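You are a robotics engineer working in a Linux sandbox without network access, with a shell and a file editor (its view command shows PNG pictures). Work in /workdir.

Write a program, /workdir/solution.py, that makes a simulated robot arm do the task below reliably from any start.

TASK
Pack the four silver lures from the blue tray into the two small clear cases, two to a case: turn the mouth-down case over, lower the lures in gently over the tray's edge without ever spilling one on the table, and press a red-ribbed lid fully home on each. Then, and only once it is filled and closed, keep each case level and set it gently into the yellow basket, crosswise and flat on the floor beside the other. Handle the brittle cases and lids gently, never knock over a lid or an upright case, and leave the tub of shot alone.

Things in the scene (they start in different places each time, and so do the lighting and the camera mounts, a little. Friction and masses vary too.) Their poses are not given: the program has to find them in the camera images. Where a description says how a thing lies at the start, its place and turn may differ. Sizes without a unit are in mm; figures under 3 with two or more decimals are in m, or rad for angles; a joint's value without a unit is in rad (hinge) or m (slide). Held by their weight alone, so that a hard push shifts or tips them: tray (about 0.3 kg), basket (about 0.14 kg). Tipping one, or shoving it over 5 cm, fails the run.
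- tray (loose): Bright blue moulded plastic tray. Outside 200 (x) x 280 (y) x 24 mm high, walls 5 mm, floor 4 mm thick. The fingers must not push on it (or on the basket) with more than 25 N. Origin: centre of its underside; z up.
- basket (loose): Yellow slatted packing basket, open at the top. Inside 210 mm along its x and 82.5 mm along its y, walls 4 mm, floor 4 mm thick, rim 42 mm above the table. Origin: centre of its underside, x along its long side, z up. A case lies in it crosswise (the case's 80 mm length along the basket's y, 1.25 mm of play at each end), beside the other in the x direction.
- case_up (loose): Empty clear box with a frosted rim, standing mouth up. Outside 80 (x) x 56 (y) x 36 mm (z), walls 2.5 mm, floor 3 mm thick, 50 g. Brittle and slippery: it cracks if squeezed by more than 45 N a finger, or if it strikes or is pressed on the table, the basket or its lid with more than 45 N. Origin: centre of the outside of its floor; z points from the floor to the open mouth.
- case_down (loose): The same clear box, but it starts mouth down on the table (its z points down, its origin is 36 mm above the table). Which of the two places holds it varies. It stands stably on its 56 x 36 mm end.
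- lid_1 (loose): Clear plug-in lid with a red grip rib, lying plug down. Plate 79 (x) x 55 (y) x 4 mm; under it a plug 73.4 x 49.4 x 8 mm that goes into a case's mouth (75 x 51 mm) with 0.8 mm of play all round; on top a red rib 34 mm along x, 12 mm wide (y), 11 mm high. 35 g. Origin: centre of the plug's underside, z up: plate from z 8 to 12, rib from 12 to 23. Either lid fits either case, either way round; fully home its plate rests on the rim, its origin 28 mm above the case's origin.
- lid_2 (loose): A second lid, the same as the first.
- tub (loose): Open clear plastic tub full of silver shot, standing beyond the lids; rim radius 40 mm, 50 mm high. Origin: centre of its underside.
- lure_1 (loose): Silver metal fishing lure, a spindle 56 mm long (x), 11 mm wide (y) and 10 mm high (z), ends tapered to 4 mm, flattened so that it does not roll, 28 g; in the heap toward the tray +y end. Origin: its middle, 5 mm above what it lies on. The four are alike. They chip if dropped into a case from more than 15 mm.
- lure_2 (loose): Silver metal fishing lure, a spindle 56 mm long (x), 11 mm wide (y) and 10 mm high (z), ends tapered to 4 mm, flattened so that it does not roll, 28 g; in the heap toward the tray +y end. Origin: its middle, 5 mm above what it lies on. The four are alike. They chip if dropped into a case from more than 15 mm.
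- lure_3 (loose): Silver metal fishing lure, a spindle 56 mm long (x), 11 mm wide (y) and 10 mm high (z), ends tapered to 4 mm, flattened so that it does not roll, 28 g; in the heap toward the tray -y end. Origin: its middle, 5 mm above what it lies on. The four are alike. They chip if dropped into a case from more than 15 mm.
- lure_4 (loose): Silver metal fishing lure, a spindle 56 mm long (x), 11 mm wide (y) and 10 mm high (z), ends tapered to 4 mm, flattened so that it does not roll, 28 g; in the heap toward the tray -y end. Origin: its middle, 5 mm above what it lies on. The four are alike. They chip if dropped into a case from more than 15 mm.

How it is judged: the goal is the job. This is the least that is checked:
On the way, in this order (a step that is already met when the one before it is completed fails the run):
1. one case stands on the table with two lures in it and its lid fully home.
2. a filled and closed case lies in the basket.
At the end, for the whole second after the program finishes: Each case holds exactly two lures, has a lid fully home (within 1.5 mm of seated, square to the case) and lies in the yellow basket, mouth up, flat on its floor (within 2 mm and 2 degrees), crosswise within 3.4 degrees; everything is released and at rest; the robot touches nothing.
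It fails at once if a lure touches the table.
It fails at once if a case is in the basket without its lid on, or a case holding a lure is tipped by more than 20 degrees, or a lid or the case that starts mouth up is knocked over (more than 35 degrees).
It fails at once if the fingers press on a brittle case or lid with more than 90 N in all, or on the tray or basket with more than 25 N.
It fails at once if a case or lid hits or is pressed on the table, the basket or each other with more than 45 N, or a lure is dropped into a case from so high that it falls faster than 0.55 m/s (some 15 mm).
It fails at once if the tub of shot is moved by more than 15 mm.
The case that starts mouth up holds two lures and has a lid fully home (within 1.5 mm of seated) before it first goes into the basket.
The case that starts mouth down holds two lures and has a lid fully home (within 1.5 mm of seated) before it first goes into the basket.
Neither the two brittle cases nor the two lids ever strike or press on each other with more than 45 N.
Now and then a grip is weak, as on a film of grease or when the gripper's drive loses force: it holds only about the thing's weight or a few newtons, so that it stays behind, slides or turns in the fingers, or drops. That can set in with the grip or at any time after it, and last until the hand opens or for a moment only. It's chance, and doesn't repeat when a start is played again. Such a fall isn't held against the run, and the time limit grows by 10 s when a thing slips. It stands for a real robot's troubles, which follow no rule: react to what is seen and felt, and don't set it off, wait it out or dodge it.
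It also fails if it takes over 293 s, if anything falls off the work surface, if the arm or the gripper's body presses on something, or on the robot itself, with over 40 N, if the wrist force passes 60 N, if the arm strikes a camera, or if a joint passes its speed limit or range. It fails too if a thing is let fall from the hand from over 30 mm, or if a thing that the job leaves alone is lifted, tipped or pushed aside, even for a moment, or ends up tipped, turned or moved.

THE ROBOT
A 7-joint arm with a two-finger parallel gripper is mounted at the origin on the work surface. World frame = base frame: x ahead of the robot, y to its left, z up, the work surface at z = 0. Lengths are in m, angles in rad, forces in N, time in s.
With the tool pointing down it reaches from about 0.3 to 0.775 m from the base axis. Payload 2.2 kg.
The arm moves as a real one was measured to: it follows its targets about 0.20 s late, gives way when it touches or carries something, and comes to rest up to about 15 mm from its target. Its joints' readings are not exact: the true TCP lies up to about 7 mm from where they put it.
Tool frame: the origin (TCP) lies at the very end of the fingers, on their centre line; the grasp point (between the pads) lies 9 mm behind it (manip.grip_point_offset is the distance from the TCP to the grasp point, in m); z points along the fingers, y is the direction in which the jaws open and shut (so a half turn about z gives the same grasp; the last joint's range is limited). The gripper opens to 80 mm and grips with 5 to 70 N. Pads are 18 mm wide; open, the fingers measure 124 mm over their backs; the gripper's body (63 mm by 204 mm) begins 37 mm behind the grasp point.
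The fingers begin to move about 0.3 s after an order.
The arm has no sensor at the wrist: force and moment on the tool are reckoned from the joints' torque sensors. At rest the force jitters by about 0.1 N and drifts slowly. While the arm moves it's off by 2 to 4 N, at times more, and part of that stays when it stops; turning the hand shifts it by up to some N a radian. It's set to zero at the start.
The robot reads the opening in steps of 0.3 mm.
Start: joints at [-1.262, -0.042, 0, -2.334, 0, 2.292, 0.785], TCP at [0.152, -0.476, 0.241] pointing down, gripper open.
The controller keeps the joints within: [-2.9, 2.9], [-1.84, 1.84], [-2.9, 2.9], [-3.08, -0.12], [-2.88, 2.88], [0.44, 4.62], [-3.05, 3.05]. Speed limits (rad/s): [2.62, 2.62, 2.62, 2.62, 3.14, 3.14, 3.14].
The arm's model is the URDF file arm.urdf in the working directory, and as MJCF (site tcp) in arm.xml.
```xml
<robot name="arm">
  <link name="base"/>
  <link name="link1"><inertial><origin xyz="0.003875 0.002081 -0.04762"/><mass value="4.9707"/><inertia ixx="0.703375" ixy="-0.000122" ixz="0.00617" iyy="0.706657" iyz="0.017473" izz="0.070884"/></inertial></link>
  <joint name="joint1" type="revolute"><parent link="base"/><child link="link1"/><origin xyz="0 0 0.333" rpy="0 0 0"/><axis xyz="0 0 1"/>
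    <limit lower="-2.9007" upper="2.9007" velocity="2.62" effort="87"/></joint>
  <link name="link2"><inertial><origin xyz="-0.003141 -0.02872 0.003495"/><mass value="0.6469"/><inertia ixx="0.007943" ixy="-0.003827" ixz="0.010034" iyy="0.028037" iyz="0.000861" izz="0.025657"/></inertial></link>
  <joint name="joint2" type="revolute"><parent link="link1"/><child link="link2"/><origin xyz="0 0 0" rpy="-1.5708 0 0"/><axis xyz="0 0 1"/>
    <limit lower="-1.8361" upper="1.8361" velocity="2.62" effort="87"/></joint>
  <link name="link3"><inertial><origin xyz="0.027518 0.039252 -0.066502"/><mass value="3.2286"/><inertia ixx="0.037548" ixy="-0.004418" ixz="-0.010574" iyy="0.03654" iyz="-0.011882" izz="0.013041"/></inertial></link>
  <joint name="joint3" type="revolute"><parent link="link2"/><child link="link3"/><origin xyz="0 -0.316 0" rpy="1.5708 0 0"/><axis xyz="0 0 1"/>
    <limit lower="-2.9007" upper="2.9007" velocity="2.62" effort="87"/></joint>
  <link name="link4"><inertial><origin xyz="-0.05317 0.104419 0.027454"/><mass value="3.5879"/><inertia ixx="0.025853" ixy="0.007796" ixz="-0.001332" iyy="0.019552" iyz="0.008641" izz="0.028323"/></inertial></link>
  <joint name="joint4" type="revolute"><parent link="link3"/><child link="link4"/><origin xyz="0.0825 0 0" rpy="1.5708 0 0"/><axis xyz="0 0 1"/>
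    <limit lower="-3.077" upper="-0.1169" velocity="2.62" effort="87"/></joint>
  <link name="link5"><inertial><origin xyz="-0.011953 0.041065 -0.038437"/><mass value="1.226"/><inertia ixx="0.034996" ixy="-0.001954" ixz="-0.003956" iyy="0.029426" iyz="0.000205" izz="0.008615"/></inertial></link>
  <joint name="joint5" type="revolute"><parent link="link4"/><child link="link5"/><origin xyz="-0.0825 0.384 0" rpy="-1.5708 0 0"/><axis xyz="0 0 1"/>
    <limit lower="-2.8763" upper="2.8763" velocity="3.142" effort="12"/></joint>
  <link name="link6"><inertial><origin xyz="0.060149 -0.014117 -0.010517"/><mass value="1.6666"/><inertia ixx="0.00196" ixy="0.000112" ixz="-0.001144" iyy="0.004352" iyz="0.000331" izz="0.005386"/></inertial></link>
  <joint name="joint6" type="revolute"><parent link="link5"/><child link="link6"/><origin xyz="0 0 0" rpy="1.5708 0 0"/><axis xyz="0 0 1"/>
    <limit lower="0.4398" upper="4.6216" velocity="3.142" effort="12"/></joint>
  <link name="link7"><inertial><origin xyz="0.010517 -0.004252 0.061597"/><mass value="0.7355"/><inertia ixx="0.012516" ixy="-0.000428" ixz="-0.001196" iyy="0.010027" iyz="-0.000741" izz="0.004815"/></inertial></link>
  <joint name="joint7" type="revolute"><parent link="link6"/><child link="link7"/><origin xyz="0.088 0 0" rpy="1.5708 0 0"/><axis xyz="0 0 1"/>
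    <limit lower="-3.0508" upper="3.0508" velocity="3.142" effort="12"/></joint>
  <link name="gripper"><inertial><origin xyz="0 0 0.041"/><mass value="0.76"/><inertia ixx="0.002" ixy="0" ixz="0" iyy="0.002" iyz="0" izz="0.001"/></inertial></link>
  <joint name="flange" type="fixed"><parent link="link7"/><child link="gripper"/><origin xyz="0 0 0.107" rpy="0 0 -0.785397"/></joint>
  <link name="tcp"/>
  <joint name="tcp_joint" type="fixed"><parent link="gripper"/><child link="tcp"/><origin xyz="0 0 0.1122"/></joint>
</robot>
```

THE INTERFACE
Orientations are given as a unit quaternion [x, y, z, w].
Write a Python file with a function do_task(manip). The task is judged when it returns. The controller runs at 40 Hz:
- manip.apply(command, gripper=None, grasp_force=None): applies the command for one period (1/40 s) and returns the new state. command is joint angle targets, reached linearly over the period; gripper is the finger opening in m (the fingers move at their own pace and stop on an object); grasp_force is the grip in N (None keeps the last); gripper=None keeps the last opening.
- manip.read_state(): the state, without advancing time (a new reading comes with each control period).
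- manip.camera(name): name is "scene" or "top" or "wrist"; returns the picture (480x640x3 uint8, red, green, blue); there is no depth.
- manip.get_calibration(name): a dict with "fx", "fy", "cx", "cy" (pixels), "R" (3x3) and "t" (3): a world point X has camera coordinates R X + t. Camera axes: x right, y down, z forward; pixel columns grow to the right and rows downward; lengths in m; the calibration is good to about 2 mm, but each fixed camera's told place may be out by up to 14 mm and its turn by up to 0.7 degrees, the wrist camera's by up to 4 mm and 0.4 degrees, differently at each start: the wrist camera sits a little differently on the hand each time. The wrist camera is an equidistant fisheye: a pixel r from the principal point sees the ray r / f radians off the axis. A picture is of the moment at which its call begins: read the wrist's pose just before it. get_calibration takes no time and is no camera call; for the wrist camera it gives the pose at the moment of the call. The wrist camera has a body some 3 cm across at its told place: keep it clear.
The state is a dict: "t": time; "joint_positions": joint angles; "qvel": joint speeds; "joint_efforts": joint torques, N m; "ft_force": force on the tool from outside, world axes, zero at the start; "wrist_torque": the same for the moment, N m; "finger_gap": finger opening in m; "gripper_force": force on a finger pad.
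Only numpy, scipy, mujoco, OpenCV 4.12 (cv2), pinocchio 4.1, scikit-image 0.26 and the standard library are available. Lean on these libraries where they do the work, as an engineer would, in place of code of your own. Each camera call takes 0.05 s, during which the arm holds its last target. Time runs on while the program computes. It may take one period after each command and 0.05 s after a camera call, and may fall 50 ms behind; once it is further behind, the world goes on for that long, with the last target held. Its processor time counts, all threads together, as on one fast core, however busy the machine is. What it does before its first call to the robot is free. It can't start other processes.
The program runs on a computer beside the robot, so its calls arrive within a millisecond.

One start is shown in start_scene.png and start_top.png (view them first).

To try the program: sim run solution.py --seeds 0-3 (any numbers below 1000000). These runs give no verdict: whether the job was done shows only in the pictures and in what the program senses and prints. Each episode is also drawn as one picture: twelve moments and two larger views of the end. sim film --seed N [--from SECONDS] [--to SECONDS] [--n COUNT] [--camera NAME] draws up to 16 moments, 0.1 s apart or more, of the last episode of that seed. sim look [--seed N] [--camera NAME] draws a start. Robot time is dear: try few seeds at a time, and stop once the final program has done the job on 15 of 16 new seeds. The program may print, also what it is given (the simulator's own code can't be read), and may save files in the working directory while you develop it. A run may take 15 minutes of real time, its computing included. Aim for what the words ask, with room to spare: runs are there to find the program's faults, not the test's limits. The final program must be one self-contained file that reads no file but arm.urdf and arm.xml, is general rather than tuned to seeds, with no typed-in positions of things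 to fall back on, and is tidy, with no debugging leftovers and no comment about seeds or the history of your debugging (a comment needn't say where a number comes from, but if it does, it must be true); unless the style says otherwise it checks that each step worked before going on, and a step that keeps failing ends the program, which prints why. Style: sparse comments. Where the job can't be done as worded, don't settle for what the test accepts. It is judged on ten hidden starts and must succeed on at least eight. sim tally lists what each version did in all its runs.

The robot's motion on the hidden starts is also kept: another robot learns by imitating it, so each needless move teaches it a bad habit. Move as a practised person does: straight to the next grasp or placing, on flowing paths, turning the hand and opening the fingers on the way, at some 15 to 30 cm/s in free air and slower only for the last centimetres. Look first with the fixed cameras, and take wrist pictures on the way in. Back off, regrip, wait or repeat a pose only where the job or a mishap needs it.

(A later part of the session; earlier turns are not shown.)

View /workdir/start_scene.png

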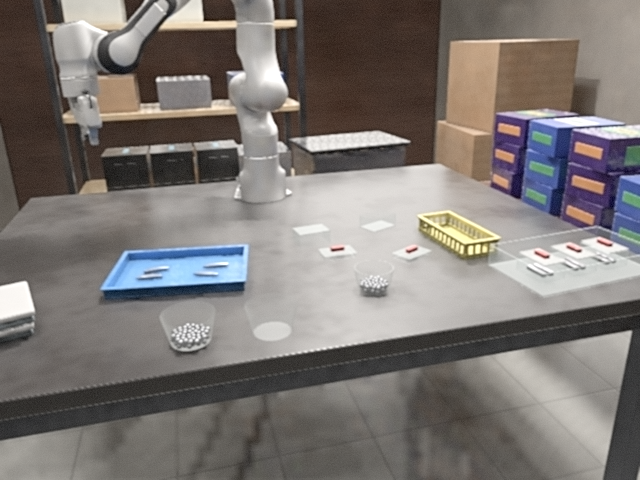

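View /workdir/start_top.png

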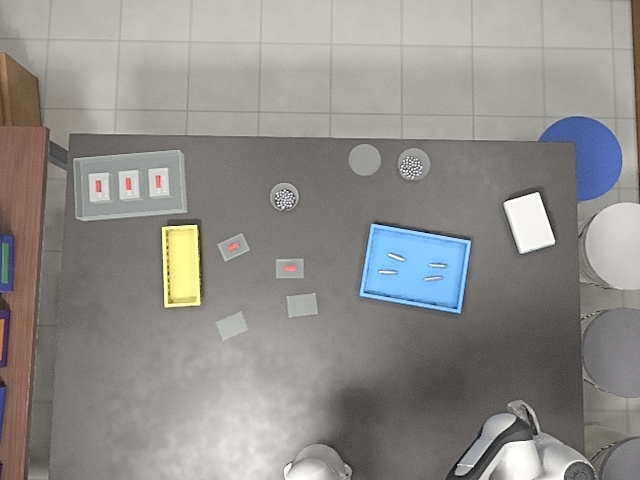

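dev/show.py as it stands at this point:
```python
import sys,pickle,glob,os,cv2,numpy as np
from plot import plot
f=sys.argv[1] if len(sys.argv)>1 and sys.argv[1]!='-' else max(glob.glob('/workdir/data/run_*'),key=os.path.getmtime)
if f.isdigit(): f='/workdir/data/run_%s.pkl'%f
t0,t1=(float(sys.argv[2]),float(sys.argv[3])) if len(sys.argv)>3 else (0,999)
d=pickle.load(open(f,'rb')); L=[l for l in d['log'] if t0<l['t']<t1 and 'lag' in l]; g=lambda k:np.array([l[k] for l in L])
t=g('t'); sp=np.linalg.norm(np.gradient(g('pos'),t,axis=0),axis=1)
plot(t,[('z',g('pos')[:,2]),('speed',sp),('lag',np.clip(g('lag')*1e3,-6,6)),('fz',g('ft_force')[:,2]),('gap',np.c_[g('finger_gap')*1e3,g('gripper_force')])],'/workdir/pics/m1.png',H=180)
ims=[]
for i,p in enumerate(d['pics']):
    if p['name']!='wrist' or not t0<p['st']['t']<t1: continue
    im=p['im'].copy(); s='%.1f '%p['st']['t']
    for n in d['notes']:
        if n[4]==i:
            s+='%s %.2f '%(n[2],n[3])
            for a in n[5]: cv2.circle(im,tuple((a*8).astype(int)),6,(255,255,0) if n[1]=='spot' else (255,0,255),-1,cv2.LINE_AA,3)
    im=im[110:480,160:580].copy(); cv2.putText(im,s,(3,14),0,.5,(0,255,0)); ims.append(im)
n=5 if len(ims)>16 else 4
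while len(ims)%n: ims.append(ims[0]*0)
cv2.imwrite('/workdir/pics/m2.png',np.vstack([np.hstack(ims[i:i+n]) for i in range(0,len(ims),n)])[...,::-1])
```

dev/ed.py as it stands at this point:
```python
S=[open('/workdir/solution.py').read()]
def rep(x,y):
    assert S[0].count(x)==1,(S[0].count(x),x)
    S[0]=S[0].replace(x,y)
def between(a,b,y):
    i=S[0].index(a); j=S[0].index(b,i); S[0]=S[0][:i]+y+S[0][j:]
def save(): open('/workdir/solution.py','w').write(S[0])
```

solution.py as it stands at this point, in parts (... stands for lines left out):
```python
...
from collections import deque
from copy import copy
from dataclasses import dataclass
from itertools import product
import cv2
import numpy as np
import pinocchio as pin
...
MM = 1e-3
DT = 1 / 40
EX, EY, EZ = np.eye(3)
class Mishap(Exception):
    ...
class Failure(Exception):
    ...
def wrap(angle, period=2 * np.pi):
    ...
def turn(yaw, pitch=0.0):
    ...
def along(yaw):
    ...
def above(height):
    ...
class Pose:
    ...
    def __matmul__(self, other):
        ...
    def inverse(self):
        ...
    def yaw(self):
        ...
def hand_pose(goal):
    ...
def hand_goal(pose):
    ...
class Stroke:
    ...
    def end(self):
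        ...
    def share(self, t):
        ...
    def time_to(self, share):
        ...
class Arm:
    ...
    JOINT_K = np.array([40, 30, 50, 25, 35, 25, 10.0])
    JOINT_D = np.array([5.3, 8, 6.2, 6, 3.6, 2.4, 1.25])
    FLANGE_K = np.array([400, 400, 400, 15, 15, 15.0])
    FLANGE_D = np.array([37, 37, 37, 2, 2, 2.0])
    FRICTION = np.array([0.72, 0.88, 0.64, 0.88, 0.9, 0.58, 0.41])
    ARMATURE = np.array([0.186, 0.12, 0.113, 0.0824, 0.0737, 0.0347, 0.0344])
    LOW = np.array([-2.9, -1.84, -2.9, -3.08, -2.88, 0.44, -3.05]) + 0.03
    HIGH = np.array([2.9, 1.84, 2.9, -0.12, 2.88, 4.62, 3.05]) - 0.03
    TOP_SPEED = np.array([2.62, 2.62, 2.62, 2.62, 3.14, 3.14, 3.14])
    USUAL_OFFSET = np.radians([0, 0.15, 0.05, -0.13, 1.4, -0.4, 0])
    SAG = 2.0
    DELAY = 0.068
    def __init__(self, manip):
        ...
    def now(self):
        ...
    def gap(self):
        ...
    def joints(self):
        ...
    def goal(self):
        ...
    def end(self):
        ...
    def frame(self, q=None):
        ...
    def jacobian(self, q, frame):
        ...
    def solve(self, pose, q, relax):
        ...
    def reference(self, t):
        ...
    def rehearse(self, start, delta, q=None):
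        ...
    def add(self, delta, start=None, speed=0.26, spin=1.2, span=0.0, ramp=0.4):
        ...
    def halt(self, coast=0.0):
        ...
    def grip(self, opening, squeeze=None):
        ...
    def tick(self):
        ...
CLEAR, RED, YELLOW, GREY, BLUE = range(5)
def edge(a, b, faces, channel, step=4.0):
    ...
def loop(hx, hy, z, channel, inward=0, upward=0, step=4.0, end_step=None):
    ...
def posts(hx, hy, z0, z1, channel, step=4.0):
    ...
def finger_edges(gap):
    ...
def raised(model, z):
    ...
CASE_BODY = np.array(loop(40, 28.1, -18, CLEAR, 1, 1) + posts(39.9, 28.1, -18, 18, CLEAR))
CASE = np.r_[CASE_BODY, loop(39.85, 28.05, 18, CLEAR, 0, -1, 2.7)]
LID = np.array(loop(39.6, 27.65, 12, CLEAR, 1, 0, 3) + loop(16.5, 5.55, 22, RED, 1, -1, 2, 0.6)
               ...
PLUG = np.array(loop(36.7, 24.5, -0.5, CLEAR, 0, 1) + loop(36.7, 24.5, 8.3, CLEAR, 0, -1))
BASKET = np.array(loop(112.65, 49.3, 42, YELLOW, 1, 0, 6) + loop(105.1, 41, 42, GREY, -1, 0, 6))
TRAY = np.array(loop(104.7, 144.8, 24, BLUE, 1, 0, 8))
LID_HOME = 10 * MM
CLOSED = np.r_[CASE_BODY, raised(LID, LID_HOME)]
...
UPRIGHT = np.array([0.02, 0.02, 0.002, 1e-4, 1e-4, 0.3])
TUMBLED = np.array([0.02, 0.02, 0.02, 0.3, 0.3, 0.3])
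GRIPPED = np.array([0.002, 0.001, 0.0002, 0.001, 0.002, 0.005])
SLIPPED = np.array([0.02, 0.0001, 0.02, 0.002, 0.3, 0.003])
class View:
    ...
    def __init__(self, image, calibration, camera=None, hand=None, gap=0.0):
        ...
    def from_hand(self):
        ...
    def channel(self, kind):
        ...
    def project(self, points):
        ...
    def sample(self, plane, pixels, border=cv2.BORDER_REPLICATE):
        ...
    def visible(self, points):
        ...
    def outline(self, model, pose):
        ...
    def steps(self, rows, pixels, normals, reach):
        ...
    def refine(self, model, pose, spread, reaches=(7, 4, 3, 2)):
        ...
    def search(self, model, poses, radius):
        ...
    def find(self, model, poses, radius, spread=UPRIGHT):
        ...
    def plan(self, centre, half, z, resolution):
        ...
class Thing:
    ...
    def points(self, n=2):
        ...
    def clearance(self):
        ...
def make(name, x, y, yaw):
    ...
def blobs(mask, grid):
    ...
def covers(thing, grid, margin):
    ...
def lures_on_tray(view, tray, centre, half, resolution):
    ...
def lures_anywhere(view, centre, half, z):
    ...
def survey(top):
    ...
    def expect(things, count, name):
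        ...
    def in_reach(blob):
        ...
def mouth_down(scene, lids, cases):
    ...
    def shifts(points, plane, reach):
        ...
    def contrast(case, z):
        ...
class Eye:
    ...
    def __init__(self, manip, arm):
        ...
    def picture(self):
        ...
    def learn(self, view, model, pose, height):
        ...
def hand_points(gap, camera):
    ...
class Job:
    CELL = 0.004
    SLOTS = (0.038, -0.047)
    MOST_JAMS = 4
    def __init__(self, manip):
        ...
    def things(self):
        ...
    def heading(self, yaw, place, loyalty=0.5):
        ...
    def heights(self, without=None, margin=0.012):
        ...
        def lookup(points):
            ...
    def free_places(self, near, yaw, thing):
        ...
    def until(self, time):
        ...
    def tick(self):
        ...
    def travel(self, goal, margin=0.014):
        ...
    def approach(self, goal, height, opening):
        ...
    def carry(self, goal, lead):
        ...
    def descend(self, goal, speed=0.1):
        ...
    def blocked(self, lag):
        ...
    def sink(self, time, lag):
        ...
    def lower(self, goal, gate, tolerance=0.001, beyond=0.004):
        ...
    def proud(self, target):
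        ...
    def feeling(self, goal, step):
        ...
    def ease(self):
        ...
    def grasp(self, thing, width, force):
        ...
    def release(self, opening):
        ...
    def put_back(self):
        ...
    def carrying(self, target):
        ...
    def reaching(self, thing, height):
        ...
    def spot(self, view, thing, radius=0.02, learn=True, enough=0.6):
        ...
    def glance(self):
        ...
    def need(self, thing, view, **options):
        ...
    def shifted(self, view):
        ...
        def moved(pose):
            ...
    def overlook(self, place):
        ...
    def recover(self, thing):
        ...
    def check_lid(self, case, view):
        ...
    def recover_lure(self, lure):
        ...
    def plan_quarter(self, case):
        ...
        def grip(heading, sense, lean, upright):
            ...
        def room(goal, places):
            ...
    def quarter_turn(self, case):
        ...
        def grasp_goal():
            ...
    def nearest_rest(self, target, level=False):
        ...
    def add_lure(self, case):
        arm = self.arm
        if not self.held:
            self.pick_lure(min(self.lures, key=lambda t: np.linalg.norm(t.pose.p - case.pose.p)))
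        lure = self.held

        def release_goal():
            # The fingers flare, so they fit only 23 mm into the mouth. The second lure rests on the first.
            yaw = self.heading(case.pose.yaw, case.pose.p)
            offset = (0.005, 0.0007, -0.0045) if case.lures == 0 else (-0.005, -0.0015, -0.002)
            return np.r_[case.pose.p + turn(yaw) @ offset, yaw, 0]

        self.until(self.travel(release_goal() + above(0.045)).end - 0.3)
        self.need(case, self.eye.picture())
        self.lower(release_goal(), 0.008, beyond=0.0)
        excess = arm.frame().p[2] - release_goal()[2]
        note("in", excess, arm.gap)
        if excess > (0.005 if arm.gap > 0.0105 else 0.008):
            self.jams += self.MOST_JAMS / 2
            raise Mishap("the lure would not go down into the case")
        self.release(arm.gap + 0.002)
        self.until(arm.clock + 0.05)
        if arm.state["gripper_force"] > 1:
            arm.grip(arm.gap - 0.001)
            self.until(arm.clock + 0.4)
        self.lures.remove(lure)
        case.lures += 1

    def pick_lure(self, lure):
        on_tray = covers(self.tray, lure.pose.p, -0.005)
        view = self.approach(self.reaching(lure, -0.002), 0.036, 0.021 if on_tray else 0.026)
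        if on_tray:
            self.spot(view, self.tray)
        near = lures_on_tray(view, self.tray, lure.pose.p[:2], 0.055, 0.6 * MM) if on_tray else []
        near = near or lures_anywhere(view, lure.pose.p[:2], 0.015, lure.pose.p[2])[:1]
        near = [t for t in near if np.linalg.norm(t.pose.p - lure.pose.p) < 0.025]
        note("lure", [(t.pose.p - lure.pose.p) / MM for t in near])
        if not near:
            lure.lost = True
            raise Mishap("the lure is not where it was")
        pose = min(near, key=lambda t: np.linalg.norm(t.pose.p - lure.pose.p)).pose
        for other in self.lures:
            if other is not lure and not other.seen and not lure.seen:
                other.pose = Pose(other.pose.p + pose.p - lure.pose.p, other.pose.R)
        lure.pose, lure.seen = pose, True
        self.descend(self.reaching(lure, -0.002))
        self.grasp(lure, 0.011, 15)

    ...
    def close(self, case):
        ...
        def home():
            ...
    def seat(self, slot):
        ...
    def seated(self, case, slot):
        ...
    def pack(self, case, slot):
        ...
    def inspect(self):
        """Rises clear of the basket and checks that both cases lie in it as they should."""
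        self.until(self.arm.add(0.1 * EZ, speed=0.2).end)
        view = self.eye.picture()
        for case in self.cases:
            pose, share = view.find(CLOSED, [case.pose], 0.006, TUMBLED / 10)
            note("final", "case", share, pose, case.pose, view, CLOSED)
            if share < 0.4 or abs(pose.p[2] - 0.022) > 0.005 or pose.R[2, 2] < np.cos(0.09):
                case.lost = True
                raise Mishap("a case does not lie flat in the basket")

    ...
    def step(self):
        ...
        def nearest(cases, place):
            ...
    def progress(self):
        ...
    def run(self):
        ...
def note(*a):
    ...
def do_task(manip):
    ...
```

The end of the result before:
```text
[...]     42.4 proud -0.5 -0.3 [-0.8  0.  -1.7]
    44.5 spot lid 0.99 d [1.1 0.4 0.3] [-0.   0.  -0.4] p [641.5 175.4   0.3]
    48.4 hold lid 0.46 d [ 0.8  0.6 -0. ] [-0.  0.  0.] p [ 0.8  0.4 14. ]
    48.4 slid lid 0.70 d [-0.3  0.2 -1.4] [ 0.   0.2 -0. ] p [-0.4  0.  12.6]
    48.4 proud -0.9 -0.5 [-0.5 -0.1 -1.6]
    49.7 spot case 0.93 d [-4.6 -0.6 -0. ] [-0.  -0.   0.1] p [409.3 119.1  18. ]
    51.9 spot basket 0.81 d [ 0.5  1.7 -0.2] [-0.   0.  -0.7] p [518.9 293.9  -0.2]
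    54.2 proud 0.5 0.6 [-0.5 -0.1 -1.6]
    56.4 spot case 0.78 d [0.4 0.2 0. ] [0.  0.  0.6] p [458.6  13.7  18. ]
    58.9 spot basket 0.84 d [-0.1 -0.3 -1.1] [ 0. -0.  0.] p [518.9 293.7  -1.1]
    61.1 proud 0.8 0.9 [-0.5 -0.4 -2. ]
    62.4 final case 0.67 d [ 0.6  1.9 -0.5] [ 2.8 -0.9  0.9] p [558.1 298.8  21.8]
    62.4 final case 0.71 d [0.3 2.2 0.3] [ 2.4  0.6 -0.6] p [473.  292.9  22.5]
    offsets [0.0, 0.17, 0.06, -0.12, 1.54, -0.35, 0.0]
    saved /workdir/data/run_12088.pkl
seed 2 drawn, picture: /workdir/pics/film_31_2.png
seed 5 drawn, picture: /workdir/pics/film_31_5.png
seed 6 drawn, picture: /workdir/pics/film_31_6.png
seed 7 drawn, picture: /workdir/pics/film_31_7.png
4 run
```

```bash
cd /workdir; python3 dev/show.py 7898 22 57
```

View /workdir/pics/m2.png

View /workdir/pics/m1.png

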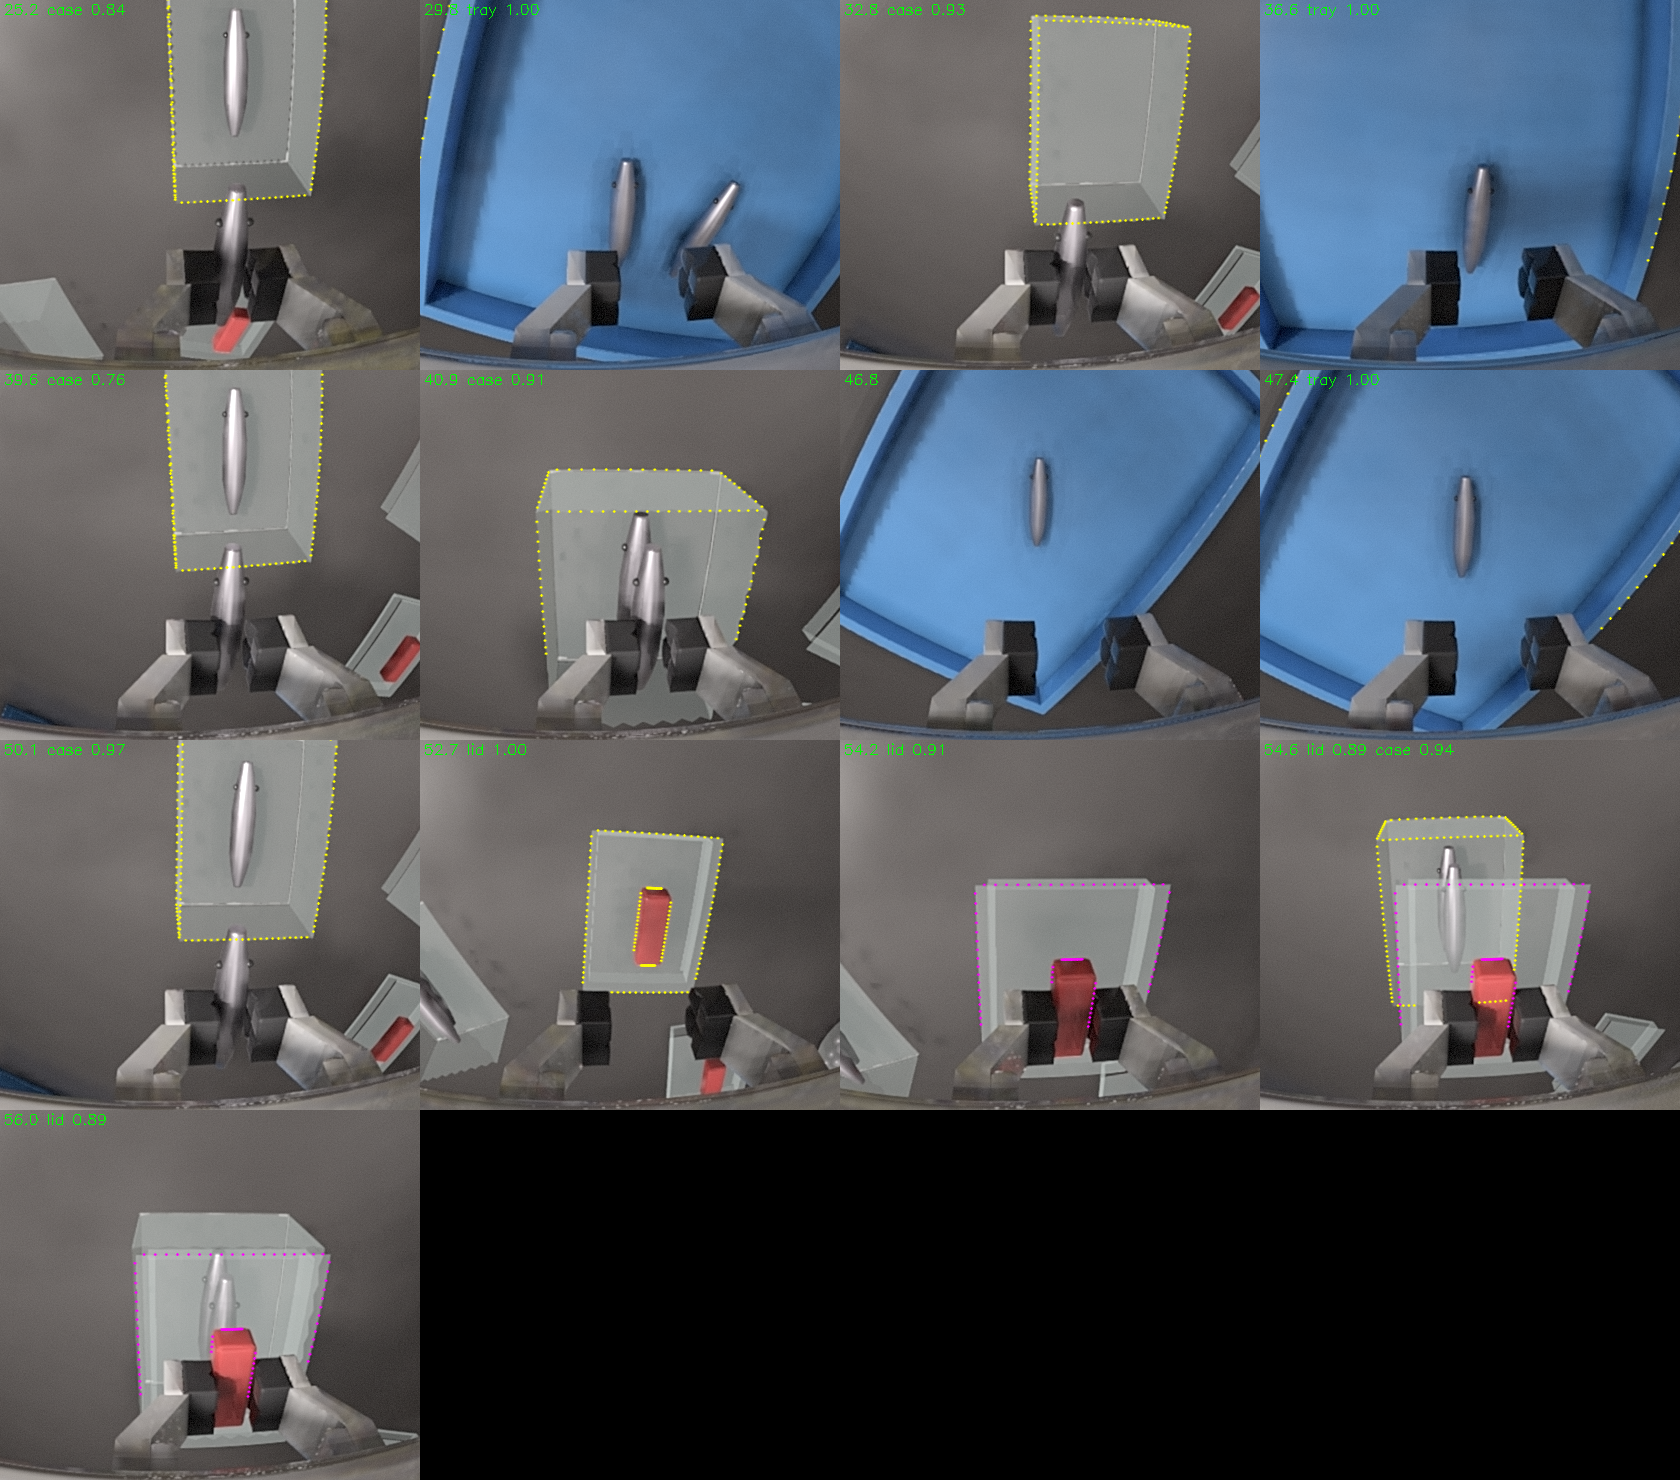

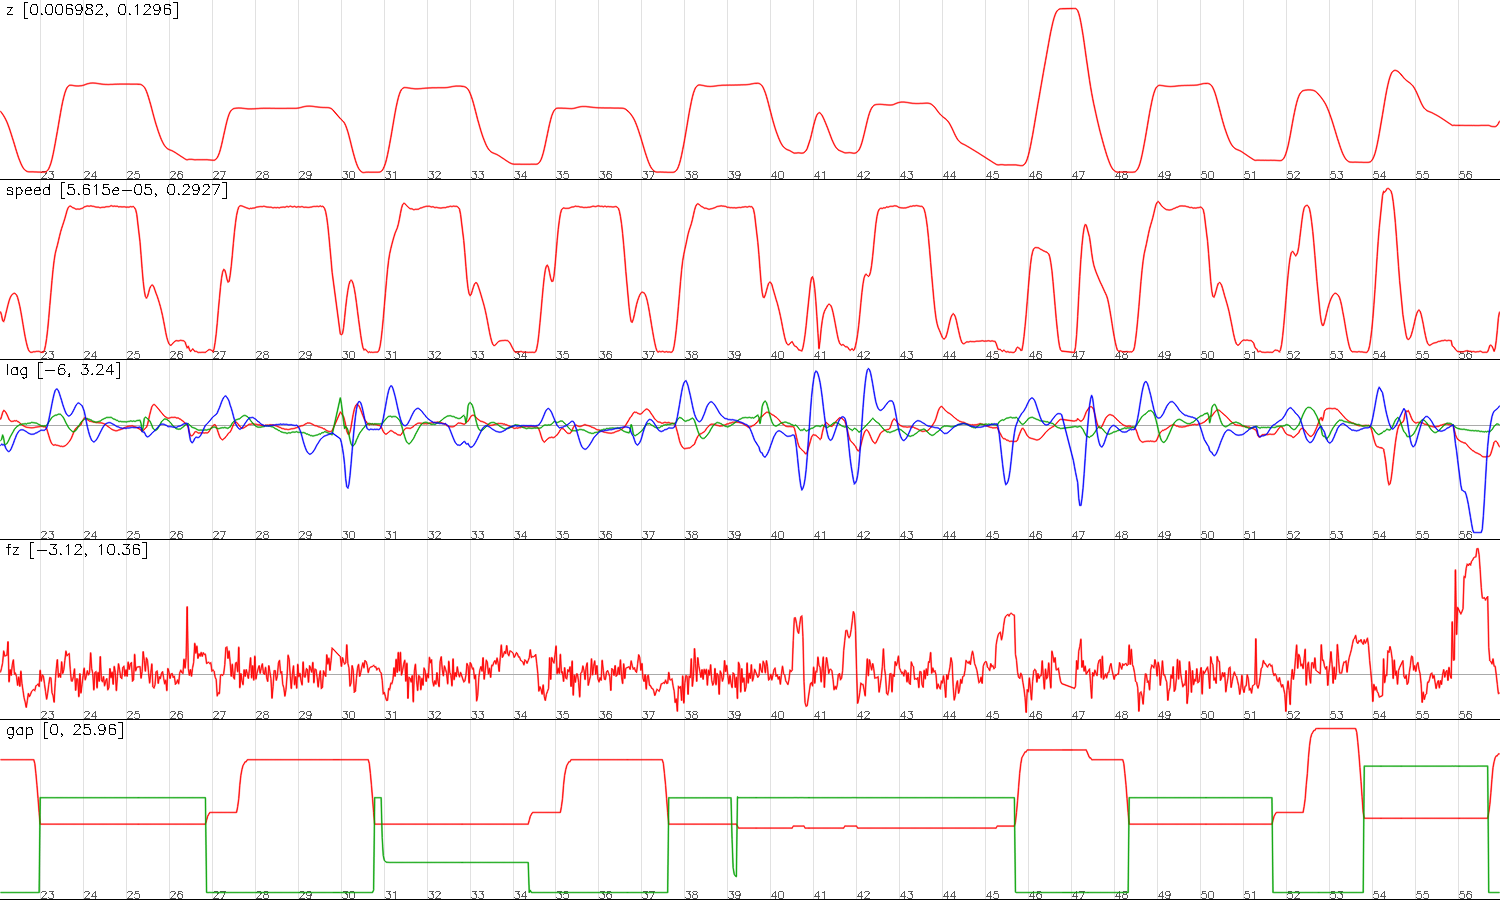

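```bash
cd /workdir/dev; python3 - <<'E'
from ed import *
rep("if excess > (0.005 if arm.gap > 0.0105 else 0.008):","if excess > (0.009 if self.shaken or arm.gap < 0.0106 else 0.005):")
rep("self.jams += self.MOST_JAMS / 2","self.jams += self.MOST_JAMS // 2")
rep("self.reaching(lure, -0.002), 0.036,","self.reaching(lure, -0.002), 0.052,")
rep("(0.005, 0.0007, -0.0045) if case.lures == 0 else (-0.005, -0.0015, -0.002)","(0.004, 0.0007, -0.0045) if case.lures == 0 else (-0.004, -0.0015, -0.002)")
rep("[case.pose], 0.006, TUMBLED / 10)","[self.upright(case)], 0.006)")
rep("if share < 0.4 or abs(pose.p[2] - 0.022) > 0.005 or pose.R[2, 2] < np.cos(0.09):","if share < 0.4 or abs(pose.p[2] - 0.022) > 0.004:")
rep("[self.upright(case)]","[Pose(case.pose.p, turn(case.pose.yaw))]")
save()
E
cd ..; cat > dev/inj.py <<'E'
exec(open('/workdir/dev/run.py').read())
PLAN=eval(open('/workdir/dev/inj.txt').read())   # (kind, condition) in order
_apply=Rec.apply; S=dict(until=-1,held=None,t0=0)
def apply(s,q,gripper=None,grasp_force=None):
    j=G['j']; a=j.arm; h=getattr(j,'held',None)
    if h is not S['held']: S['held'],S['t0']=h,a.now
    if h and PLAN and a.now>S['until']:
        kind='closed' if h.model is CLOSED else h.name; p=a.frame().p; dt=a.now-S['t0']
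        dcase=min(np.linalg.norm((c.pose.p-p)[:2]) for c in j.cases); out=not covers(j.tray,p,-.04); db=np.linalg.norm((j.basket.pose.p-p)[:2])
        if kind==PLAN[0][0] and eval(PLAN[0][1]): print('%.1f INJECT'%a.now,PLAN.pop(0)); S['until']=a.now+.15; S['g']=a.gap+.004
    return _apply(s,q,S['g'] if a.now<S['until'] else gripper,grasp_force)
Rec.apply=apply
E
sed -i 's/s.now>130/s.now>150/' dev/run.py
echo "[('case','dt>.7'),('lure','out'),('lure','dcase<.035'),('lid','dt>.45'),('closed','dt>.55')]" > dev/inj.txt; sim run dev/inj.py --seeds 5 | cut -c1-220 | head -120;  python3 dev/show.py
```

```text
seed 5: ran (57.1 s, 2.35 s of it while the program computed)
  peaks (forces smoothed over 0.04 s; joint_speed as a share of its limit): {'wrist_N': 18.79, 'joint_speed': 0.71}
  printed:
    0.3 plan 15.0 1750.8 [ 449.   -44.6   13.8 1789.5  610.9] [432.7 -61.2  40. ]
    4.8 INJECT ('case', 'dt>.7')
    5.4 hold case 0.01 d [-0.1  0.  -0. ] [-0. -0.  0.] p [-16.5   0.    6.6]
    5.5 slid case 0.15 d [21.2  0.   0.3] [ 0.  69.9 -0. ] p [4.8 0.  6.9]
    5.3 s: cannot tell how the case sits in the fingers
    5.5 s: the case slipped out of the fingers
    7.5 recover case 1.00 d [ 12.   28.8 -24.5] [112.3  36.8   9.6] p [454.7 -39.   19.6]
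    10.1 INJECT ('lure', 'out')
    10.7 s: the lure slipped out of the fingers
    11.8 streaks [(0.28, array([446.,   2.,   6.])), (0.66, array([547.,  24.,   6.]))]
    13.3 streaks []
    13.3 lure []
    13.2 s: the lure is not where it was
    14.2 streaks [(0.39, array([ 520., -133.,    6.])), (0.39, array([ 520., -121.,    6.])), (0.75, array([ 640., -116.,    6.])), (0.37, array([516., -85.,   6.])), (0.34, array([520., -63.,   6.])), (0.31, array([511.
    15.8 streaks [(0.54, array([549.,  21.,   5.]))]
    18.0 spot case 0.98 d [-5.4  1.8 -1. ] [0.  0.  0.6] p [430.  218.6  17. ]
    18.0 INJECT ('lure', 'dcase<.035')
    18.7 s: the lure slipped out of the fingers
    24.9 in 1.3 10.8
    30.2 spot case 0.96 d [ 1.8 -1.4  2. ] [ 0.  -0.   0.1] p [456.4 -40.3  20. ]
    30.8 in 21.7 10.8
    30.8 s: the lure would not go down into the case
    31.0 spot case 0.99 d [-0.2 -0.1  1.1] [-0.  -0.  -0.2] p [456.  -39.9  19.1]
    31.0 in 23.7 10.8
    31.0 s: the lure would not go down into the case
    35.9 streaks [(0.33, array([ 526., -279.,    6.])), (0.39, array([ 525., -254.,    6.])), (0.3, array([ 648., -230.,    6.])), (0.39, array([ 525., -223.,    6.])), (0.32, array([ 720., -204.,    6.])), (0.36, array(
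    38.5 spot case 0.96 d [0.3 0.1 1.6] [ 0. -0.  0.] p [456.  -39.5  19.6]
    39.0 in 22.1 10.8
    39.0 s: the lure would not go down into the case
    39.3 in 24.0 10.8
    39.3 s: the lure would not go down into the case
    44.1 streaks [(0.38, array([ 525., -252.,    6.])), (0.32, array([ 648., -230.,    6.])), (0.39, array([ 525., -227.,    6.])), (0.33, array([ 720., -205.,    6.])), (0.35, array([ 523., -194.,    6.])), (0.26, array
    46.7 spot case 0.95 d [0.3 0.2 1.5] [ 0.  -0.  -0.1] p [455.8 -39.1  19.5]
    47.3 in 22.2 10.8
    47.3 s: the lure would not go down into the case
    47.5 in 24.1 10.8
    47.5 s: the lure would not go down into the case
    52.4 streaks [(0.33, array([ 525., -273.,    6.])), (0.38, array([ 525., -252.,    6.])), (0.32, array([ 648., -230.,    6.])), (0.39, array([ 525., -227.,    6.])), (0.33, array([ 720., -204.,    6.])), (0.35, array
    55.0 spot case 0.96 d [0.4 0.1 1.4] [-0. -0.  0.] p [455.8 -38.9  19.4]
    55.5 in 22.4 10.8
    55.5 s: the lure would not go down into the case
    55.7 in 24.1 10.8
    55.7 s: the lure would not go down into the case
    Stopped: the same step keeps failing: the lure would not go down into the case
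    offsets [0.0, 0.18, 0.2, -0.16, 1.52, -0.74, -0.0]
    saved /workdir/data/run_26658.pkl
seed 5 drawn, picture: /workdir/pics/film_32_5.png
1 run
```

View /workdir/pics/m2.png

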